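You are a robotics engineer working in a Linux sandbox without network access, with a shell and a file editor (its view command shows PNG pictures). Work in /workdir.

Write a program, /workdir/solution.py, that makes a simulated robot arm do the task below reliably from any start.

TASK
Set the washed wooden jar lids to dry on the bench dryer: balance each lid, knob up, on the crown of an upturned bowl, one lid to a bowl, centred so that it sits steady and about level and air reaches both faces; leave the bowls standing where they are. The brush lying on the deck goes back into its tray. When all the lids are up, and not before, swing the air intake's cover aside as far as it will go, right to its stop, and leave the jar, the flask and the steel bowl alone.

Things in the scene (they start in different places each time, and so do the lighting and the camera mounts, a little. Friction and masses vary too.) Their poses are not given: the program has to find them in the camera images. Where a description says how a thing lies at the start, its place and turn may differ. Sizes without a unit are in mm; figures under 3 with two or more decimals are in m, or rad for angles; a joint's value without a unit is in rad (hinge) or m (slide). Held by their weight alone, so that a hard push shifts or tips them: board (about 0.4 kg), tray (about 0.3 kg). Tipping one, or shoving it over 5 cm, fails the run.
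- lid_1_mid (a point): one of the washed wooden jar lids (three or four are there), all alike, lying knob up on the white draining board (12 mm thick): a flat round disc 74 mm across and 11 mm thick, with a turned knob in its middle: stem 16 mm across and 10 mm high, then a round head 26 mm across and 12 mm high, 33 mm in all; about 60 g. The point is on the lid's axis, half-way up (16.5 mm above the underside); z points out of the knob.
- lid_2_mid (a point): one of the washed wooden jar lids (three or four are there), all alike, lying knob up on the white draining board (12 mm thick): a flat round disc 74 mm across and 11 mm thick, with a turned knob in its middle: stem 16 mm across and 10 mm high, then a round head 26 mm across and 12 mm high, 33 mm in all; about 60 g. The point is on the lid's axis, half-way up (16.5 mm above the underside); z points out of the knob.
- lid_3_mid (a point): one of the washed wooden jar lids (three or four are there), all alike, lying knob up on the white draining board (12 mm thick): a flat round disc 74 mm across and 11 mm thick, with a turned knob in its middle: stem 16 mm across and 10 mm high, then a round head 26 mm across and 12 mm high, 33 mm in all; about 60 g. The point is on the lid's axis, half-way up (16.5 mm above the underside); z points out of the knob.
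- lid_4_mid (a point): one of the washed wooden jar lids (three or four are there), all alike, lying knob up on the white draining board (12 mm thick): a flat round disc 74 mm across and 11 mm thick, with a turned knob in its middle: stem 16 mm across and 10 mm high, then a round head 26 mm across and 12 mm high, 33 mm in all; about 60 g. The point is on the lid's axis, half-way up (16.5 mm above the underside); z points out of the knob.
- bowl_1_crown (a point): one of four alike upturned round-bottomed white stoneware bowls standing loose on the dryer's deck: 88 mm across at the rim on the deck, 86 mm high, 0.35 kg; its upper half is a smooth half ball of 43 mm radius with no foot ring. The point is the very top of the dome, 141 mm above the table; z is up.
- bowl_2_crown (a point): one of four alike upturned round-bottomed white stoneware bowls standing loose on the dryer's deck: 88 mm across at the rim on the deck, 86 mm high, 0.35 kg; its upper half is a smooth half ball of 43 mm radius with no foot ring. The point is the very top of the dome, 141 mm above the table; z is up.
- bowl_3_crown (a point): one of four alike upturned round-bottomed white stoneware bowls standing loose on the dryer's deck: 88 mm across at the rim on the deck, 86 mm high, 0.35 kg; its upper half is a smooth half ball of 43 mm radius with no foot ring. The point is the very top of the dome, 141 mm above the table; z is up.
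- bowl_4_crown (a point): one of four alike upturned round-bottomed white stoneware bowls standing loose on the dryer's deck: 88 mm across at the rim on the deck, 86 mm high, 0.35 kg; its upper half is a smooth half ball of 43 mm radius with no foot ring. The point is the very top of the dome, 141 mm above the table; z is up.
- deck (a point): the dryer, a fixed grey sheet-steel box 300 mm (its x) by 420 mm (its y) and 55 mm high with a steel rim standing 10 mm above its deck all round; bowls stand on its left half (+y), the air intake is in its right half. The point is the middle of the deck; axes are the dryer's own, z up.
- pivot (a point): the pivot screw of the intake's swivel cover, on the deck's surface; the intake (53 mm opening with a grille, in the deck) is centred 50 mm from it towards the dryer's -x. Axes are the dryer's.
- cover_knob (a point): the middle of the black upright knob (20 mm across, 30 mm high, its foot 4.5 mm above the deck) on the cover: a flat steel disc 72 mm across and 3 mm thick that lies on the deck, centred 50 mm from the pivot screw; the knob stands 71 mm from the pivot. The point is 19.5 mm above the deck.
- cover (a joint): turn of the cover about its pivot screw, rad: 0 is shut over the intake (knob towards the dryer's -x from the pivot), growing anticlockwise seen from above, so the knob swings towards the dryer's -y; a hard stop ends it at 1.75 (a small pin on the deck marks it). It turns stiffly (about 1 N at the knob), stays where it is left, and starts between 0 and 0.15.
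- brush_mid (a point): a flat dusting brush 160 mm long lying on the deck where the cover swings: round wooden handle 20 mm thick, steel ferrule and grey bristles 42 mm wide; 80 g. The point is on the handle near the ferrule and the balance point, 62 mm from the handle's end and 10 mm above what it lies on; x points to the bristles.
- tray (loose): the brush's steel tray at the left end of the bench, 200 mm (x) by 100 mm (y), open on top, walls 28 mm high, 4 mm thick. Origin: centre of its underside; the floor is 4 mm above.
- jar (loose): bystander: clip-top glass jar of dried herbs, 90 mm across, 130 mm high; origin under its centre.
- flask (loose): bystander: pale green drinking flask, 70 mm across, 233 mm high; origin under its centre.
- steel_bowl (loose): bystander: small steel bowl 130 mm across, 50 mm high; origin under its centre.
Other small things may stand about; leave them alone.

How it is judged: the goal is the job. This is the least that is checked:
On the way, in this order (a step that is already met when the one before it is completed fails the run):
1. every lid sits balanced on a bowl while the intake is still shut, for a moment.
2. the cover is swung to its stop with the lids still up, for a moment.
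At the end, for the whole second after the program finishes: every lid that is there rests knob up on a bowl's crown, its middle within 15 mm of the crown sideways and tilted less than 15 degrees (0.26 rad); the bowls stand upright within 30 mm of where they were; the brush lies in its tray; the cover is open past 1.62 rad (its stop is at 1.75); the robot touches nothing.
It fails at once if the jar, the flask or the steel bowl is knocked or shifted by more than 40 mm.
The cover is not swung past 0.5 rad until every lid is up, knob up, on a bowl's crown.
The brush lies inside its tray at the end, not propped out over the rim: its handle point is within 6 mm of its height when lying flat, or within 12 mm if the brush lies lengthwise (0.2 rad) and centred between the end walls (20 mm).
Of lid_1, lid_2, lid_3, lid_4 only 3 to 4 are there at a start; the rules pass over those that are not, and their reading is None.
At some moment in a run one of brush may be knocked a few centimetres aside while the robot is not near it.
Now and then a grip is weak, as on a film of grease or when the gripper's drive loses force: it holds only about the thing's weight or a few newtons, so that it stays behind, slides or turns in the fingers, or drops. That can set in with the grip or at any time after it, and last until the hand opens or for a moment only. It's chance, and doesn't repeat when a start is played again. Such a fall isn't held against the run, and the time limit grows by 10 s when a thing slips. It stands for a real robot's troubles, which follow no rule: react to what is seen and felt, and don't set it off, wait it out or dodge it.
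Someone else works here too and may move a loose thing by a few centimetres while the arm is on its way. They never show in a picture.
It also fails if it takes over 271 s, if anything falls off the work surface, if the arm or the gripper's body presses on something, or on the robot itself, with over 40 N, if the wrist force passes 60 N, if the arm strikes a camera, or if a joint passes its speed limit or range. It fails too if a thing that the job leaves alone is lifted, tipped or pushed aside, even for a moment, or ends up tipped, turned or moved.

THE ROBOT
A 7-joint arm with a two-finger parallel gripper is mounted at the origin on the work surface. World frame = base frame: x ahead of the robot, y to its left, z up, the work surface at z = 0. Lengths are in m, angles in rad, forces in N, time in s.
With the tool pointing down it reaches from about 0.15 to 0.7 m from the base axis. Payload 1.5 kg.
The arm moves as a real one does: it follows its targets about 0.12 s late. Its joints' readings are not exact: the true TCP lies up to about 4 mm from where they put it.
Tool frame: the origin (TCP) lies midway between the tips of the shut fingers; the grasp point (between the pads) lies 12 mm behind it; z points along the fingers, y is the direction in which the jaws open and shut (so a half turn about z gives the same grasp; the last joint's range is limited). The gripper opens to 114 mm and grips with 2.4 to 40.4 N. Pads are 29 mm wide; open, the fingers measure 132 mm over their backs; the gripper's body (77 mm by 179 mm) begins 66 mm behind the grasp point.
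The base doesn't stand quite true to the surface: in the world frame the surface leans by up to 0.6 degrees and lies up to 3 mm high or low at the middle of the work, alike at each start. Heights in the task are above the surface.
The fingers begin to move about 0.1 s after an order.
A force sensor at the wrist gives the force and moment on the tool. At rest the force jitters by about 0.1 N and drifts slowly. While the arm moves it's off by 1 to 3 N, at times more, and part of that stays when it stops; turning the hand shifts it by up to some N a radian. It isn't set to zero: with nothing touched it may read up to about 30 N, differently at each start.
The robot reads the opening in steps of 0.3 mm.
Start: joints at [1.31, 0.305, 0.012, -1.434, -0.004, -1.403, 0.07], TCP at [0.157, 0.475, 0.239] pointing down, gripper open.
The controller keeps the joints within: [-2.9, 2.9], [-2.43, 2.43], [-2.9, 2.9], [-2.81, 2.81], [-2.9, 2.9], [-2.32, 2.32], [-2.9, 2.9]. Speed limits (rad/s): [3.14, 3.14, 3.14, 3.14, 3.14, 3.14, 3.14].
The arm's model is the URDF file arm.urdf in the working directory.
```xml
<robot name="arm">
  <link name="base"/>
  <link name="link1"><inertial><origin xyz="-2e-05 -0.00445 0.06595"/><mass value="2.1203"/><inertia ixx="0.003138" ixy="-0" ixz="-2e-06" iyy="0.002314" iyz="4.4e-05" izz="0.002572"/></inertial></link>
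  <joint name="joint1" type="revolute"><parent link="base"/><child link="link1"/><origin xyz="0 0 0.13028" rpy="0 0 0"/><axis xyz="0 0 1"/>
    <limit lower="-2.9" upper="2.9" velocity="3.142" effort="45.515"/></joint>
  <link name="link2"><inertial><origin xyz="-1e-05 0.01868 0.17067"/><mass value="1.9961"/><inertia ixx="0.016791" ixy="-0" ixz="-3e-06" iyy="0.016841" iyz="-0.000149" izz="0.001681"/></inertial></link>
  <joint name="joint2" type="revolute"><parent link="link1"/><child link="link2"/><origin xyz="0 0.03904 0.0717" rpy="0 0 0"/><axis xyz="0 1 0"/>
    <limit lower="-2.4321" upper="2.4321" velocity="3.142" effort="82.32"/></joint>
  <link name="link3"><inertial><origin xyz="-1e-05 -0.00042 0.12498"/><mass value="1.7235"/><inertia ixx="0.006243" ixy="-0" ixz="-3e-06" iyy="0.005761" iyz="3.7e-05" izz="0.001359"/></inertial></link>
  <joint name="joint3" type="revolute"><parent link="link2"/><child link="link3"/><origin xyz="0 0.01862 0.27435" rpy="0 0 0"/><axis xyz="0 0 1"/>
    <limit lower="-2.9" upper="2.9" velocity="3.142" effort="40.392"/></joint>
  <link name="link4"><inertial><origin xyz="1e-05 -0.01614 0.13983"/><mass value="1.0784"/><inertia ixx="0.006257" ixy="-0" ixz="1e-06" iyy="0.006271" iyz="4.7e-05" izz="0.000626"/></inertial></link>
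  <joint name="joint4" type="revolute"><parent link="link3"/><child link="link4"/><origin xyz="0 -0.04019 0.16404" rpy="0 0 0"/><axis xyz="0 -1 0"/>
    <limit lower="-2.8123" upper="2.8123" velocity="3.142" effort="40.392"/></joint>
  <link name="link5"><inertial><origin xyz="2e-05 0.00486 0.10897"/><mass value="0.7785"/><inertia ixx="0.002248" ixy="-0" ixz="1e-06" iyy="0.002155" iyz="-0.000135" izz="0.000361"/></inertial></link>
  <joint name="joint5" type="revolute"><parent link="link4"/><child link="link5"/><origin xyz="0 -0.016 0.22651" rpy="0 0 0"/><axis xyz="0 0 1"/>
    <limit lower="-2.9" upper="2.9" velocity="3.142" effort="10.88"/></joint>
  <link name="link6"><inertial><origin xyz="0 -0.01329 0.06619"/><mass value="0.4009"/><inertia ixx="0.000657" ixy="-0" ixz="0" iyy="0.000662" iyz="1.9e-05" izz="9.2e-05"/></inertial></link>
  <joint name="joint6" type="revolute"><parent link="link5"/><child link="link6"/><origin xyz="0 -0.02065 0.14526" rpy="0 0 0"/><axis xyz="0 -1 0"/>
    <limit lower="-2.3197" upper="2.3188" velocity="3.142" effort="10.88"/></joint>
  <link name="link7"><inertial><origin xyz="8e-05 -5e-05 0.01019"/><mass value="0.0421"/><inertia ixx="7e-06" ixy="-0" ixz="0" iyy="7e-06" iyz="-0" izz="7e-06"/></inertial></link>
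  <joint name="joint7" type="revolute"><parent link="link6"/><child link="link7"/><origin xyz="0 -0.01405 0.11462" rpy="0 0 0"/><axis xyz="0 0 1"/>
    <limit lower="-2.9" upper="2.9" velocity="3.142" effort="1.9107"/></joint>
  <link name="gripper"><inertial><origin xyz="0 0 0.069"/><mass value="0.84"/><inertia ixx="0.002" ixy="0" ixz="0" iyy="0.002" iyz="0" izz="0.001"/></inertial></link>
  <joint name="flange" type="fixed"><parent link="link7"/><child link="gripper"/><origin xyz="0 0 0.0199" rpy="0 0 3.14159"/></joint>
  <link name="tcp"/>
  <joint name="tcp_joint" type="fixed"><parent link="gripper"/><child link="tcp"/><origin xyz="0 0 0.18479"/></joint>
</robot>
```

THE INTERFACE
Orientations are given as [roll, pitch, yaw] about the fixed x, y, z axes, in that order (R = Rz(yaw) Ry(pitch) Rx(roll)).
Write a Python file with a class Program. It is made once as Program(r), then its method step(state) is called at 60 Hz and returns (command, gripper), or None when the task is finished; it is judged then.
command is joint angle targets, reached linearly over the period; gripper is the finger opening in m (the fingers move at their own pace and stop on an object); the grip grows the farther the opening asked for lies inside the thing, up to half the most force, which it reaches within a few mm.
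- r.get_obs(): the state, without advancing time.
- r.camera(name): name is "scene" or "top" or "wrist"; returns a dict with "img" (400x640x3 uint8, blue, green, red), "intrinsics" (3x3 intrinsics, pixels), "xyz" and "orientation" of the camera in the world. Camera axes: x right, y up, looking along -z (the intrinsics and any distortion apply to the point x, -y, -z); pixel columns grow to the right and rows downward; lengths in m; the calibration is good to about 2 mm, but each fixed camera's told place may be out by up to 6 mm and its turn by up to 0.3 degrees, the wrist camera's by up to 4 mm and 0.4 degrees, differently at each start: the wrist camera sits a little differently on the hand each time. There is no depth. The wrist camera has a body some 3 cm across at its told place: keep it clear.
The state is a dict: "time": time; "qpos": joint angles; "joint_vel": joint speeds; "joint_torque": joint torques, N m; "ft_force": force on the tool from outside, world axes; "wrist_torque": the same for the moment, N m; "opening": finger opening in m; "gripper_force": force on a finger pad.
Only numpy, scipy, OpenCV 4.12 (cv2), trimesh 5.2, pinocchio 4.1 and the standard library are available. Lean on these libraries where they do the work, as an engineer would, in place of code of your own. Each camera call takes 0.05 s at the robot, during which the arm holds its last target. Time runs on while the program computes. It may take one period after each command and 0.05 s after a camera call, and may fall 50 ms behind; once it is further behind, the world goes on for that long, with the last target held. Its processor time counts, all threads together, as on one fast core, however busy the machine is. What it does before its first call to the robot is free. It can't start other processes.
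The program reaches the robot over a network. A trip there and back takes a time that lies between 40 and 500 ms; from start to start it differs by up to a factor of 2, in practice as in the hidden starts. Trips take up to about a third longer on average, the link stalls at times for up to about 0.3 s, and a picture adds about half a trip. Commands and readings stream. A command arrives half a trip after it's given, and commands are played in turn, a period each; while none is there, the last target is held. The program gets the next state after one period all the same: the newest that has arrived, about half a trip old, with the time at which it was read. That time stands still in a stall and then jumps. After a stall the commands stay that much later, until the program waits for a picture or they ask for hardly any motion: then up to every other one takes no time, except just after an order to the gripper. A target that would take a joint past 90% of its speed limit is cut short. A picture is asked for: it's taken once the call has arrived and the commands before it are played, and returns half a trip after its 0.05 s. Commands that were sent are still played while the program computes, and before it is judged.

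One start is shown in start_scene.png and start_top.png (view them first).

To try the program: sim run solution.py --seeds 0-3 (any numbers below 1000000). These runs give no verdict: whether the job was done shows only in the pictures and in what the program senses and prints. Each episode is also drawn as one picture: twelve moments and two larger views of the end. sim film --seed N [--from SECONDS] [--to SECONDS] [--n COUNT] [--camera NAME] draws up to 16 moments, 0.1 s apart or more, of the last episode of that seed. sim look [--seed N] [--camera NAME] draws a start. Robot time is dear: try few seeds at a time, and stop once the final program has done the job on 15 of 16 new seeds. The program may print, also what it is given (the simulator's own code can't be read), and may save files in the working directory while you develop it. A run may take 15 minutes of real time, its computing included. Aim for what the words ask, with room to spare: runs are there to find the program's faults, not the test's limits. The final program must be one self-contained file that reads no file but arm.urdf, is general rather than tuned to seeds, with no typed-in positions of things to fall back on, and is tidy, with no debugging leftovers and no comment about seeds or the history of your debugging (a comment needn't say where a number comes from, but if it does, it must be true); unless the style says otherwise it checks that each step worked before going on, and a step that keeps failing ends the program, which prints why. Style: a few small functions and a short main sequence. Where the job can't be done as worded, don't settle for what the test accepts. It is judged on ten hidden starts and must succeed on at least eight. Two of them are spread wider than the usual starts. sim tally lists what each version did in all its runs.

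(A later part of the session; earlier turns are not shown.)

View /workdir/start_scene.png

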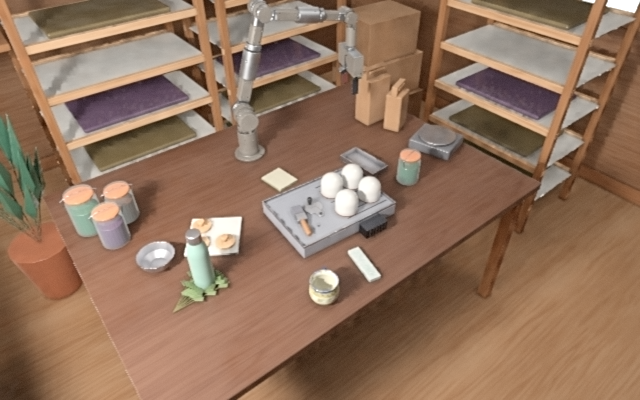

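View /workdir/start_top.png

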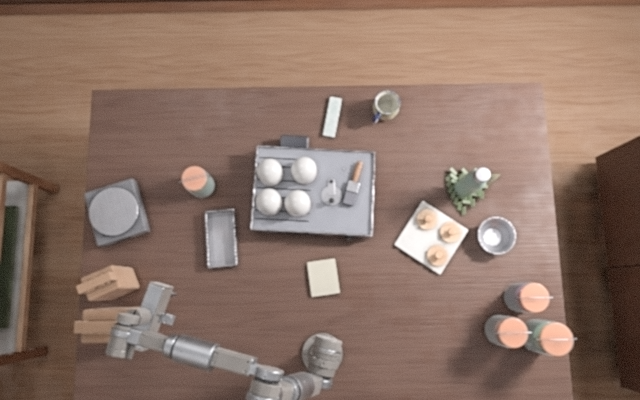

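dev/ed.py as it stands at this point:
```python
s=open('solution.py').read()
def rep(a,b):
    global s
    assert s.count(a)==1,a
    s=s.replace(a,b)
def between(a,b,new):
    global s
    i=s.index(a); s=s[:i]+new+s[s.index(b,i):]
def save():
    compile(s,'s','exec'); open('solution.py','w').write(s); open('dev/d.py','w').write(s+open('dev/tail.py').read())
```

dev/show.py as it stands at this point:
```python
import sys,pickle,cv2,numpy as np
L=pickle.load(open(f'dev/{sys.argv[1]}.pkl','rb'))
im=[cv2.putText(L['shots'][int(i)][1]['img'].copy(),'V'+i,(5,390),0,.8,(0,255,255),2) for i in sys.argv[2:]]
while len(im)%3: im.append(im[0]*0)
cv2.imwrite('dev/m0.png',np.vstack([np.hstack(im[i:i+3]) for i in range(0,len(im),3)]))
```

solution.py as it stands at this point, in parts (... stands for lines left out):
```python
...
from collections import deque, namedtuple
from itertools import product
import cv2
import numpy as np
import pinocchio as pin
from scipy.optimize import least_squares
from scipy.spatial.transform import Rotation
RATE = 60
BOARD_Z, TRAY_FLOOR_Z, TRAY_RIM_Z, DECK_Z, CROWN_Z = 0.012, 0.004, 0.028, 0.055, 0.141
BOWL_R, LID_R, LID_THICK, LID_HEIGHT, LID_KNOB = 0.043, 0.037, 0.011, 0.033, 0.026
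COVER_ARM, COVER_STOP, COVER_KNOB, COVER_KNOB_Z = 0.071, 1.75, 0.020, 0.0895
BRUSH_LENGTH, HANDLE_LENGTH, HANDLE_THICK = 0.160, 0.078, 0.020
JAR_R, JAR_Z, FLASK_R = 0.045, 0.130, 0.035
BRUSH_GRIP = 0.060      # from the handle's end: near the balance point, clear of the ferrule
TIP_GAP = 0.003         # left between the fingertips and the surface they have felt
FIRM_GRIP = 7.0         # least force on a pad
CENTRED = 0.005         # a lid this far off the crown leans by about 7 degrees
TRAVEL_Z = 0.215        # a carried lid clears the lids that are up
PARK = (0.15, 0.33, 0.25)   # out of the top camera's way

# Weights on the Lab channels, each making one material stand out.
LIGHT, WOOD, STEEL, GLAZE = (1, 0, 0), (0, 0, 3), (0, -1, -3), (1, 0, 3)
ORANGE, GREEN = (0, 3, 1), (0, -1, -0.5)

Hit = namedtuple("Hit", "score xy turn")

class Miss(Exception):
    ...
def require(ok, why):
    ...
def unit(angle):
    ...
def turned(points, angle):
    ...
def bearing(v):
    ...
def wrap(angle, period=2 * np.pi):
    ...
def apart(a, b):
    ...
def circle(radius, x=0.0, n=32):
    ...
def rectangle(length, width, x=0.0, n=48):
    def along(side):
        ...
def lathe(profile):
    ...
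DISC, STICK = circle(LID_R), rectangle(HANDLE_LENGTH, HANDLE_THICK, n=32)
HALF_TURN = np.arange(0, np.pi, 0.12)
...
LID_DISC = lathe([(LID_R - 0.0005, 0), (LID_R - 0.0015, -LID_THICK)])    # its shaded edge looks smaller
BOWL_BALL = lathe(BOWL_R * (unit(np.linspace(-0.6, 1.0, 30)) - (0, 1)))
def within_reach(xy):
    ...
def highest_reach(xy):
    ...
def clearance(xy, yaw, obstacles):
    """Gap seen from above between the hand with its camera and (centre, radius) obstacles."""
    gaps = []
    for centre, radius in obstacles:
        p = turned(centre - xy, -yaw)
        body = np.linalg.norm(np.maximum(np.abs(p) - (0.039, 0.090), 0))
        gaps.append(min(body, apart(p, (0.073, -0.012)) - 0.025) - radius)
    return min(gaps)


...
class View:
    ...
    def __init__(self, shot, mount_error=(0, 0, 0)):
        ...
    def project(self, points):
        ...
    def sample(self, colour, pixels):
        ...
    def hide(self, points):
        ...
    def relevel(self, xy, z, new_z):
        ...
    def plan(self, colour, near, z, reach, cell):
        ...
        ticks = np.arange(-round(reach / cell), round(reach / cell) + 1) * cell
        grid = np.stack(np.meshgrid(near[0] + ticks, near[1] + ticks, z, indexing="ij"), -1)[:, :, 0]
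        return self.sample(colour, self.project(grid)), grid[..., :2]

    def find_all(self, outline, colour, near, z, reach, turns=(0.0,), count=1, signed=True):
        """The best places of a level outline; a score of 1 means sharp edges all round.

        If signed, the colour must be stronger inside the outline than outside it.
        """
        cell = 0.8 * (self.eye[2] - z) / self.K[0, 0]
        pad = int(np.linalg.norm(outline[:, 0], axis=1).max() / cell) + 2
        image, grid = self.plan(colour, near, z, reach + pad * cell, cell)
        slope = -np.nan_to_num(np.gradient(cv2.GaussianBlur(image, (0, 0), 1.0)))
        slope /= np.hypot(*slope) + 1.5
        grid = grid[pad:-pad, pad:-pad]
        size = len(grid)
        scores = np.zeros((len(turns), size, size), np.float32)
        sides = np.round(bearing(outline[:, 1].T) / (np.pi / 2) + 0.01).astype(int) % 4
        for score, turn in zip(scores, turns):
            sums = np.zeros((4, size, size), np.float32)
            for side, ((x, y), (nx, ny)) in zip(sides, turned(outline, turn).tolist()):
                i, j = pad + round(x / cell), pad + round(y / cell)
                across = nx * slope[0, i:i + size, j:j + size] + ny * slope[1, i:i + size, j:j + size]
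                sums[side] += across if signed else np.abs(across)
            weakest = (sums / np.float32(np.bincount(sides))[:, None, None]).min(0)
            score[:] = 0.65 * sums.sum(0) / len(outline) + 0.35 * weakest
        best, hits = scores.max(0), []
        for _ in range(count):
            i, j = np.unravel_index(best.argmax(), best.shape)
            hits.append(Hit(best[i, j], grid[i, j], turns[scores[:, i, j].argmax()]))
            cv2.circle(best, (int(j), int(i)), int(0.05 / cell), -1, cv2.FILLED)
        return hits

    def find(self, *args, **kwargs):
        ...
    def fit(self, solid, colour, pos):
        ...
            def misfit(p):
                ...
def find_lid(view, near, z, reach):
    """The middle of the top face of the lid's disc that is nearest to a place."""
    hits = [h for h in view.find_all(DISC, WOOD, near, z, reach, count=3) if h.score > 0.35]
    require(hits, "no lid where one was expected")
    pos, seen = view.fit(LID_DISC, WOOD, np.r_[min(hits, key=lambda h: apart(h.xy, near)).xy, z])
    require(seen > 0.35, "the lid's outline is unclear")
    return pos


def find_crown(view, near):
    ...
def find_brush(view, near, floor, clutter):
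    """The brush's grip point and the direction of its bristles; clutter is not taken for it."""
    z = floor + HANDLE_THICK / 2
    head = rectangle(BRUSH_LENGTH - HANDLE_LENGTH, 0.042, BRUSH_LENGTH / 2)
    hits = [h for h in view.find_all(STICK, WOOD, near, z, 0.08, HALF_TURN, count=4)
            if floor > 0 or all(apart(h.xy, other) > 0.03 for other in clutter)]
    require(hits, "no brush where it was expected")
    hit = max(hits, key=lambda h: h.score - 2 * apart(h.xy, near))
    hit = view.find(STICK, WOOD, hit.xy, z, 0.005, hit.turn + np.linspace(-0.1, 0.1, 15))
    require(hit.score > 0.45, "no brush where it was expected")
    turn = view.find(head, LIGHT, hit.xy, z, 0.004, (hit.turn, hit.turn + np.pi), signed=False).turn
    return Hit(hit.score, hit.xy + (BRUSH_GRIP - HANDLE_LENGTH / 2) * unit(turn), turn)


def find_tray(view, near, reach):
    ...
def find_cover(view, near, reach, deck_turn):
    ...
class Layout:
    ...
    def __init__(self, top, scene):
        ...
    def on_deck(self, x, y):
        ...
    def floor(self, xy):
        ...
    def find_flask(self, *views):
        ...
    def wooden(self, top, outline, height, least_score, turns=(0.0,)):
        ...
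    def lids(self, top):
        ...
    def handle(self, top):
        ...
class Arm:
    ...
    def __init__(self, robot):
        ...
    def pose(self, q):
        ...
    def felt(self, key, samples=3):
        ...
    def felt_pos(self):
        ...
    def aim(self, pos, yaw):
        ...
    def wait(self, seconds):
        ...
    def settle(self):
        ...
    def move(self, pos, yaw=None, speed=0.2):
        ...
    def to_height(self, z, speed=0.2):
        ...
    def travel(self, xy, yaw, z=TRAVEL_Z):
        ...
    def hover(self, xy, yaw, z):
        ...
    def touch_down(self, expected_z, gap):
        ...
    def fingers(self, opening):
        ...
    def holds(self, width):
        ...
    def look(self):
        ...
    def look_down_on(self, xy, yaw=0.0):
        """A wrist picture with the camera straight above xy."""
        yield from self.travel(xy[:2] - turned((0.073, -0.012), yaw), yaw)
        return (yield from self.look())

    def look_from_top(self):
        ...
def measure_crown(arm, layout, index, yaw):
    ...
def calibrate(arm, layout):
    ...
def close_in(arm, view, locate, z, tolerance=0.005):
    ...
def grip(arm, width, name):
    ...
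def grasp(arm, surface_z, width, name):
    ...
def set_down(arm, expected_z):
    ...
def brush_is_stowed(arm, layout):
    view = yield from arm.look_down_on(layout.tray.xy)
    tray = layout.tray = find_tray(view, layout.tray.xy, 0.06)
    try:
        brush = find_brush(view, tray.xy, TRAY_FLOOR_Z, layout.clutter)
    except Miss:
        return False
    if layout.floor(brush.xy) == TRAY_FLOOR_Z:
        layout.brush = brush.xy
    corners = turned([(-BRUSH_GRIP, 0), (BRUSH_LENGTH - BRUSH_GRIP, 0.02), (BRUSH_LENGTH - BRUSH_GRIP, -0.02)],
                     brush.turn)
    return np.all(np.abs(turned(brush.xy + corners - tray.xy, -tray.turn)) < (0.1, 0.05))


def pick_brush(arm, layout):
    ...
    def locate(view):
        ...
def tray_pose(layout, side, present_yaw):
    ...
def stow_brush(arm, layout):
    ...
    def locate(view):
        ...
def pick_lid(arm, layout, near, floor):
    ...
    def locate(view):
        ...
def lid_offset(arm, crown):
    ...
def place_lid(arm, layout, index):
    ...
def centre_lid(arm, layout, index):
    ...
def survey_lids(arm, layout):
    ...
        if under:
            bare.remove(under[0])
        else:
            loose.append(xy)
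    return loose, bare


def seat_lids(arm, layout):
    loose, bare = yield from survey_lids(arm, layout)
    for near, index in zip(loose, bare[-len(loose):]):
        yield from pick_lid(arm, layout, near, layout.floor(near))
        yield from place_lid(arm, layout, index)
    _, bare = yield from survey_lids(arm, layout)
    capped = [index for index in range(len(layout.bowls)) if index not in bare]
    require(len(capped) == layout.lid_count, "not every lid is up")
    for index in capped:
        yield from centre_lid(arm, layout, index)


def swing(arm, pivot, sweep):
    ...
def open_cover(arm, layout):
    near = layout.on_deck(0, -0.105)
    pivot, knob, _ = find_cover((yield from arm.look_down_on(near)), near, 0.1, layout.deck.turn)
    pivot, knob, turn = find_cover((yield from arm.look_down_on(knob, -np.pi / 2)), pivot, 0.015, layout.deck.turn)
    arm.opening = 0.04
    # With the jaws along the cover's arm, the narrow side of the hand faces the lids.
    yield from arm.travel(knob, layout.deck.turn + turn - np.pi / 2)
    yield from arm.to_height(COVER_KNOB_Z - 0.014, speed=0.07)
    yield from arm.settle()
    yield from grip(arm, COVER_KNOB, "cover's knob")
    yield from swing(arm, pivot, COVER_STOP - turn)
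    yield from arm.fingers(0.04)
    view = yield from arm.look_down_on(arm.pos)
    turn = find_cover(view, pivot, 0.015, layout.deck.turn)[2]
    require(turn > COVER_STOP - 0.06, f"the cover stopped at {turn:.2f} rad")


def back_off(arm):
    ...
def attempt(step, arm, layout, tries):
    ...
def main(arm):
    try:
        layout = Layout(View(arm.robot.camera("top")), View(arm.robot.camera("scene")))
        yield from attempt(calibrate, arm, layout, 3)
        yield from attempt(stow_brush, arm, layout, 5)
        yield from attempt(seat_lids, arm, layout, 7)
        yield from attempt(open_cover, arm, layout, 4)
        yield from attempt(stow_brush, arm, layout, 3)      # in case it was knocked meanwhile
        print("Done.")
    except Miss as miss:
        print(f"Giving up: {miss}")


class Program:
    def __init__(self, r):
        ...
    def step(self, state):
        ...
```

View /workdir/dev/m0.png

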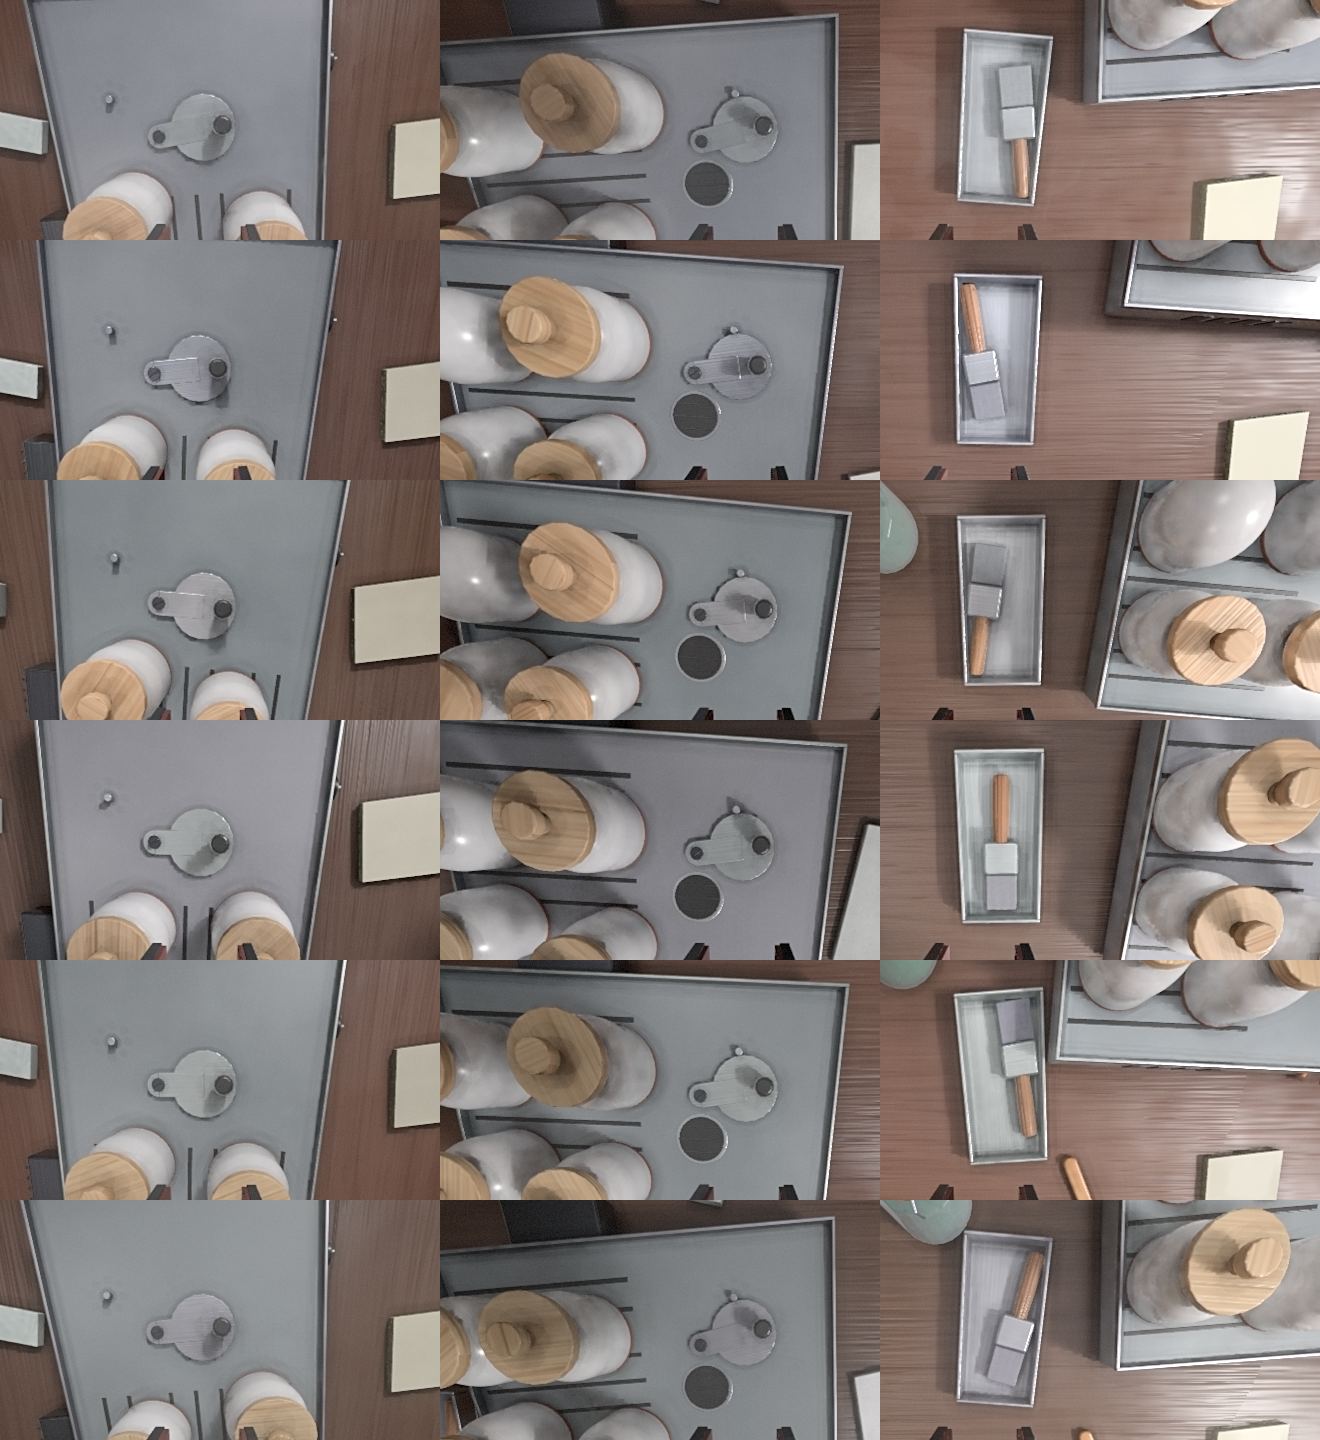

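```bash
cd /workdir; PYTHONPATH=dev python3 - <<'E'
from ed import *
rep("PARK = (0.15, 0.33, 0.25)   # out of the top camera's way","PARK = (0.15, 0.33, 0.25)       # out of the top camera's way\nCAMERA_XY = (0.073, -0.012)     # wrist camera from the fingertips, seen from above at zero yaw")
rep("apart(p, (0.073, -0.012))","apart(p, CAMERA_XY)")
rep("turned((0.073, -0.012), yaw)","turned(CAMERA_XY, yaw)")
rep("seen > 0.35","seen > 0.3")
rep('hit.score > 0.45, "no brush','hit.score > 0.4, "no brush')
rep('''        If signed, the colour must be stronger inside the outline than outside it.
''','''        If signed, the colour must be stronger inside the outline than outside it. The weakest
        of the four sides counts extra, so that part of a larger thing scores badly.
''')
rep('''def seat_lids(''','''def count_lids(arm, layout):
    """Make sure that every lid is up; returns the bowls that carry one."""
    _, bare = yield from survey_lids(arm, layout)
    capped = [index for index in range(len(layout.bowls)) if index not in bare]
    require(len(capped) == layout.lid_count, "not every lid is up")
    return capped


def seat_lids(''')
rep('''    _, bare = yield from survey_lids(arm, layout)
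    capped = [index for index in range(len(layout.bowls)) if index not in bare]
    require(len(capped) == layout.lid_count, "not every lid is up")
    for index in capped:''','''    for index in (yield from count_lids(arm, layout)):''')
rep('''        print("Done.")''','''        yield from attempt(count_lids, arm, layout, 2)
        print("Done.")''')
rep('''    pivot, knob, _ = find_cover((yield from arm.look_down_on(near)), near, 0.1, layout.deck.turn)
    pivot, knob, turn = find_cover((yield from arm.look_down_on(knob, -np.pi / 2)), pivot, 0.015, layout.deck.turn)
''','''    view = yield from arm.look_down_on(near)
    pivot, knob, _ = find_cover(view, near, 0.1, layout.deck.turn)
    view = yield from arm.look_down_on(knob, -np.pi / 2)
    pivot, knob, turn = find_cover(view, pivot, 0.015, layout.deck.turn)
''')
rep('''    corners = turned([(-BRUSH_GRIP, 0), (BRUSH_LENGTH - BRUSH_GRIP, 0.02), (BRUSH_LENGTH - BRUSH_GRIP, -0.02)],
                     brush.turn)
''','''    tip = BRUSH_LENGTH - BRUSH_GRIP
    corners = turned([(-BRUSH_GRIP, 0), (tip, 0.02), (tip, -0.02)], brush.turn)
''')
save()
E
for s in $(seq 500 547); do p=$(sim look --seed $s --camera top | awk '{print $2}'); cp $p dev/top_$s.png; done
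cat > dev/t4.py <<'E'
import sys,pickle,glob; sys.path.insert(0,'.')
from solution import *
sh=pickle.load(open('dev/r90021.pkl','rb'))['shots']; S=View(sh[1][1]); tiles=[]
for s in range(500,548):
    c=dict(sh[0][1]); im=c['img']=cv2.imread(f'dev/top_{s}.png'); T=View(c)
    try: L=Layout(T,S)
    except Miss as m: print(s,m); tiles.append(im[115:315,165:490]); continue
    P=lambda xy,z:T.project(np.r_[xy,z]).round().astype(int)
    for h,(a,b),z in((L.deck,(.15,.21),.06),(L.tray,(.1,.05),.028),(L.board,(.1,.1),.012)):
        cv2.polylines(im,[np.array([P(h.xy+turned(p,h.turn),z) for p in((a,b),(a,-b),(-a,-b),(-a,b))])],True,(0,255,0))
    for pts,z,col in((L.bowls,.098,(255,0,0)),(L.lids(T),.023,(0,0,255)),([L.brush],.07,(0,255,255)),([L.jar],.13,(255,0,255))):
        for p in pts: cv2.circle(im,tuple(P(p,z)),3,col,-1)
    tiles.append(im[115:315,165:490])
    if np.hypot(*L.tray.xy)>.7 or L.tray.score<.55 or L.deck.score<.5: print(s,np.hypot(*L.tray.xy),L.tray.score,L.deck.score)
    cl=min(clearance(*tray_pose(L,sd,1.57),L.tall[:1]) for sd in(1,-1))
    if cl<.02: print(s,'jar',cl)
cv2.imwrite('dev/m0.png',np.vstack([np.hstack(tiles[i:i+6]) for i in range(0,48,6)]))
E
python3 dev/t4.py; grep find_lid dev/r63706.txt | awk '$NF+0>140 && $NF+0<160'
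```

View /workdir/dev/m0.png

View /workdir/pics/part_0_13.png

```text
509 0.7157811292131426 0.7634053 0.69974744
511 0.7042253239077856 0.69862837 0.6172191
518 0.724726618322313 0.7464532 0.69313407
535 0.7027810361061796 0.6630953 0.6103653
546 0.7292761244589648 0.72232395 0.6411659
66.8 find_lid V14 [639.4 207.1 153.8]
91.5 find_lid V18 [638.8  81.7 152.2]
117.9 find_lid V22 [528.  205.1 153.4]
144.0 find_lid V26 [512.8  99.1 152.1]
148.6 find_lid V28 [512.7  99.1 152.2]
150.1 find_lid V29 [528. 205. 154.]
151.7 find_lid V30 [638.7  81.7 152.6]
153.3 find_lid V31 [639.4 207.1 154.2]
```

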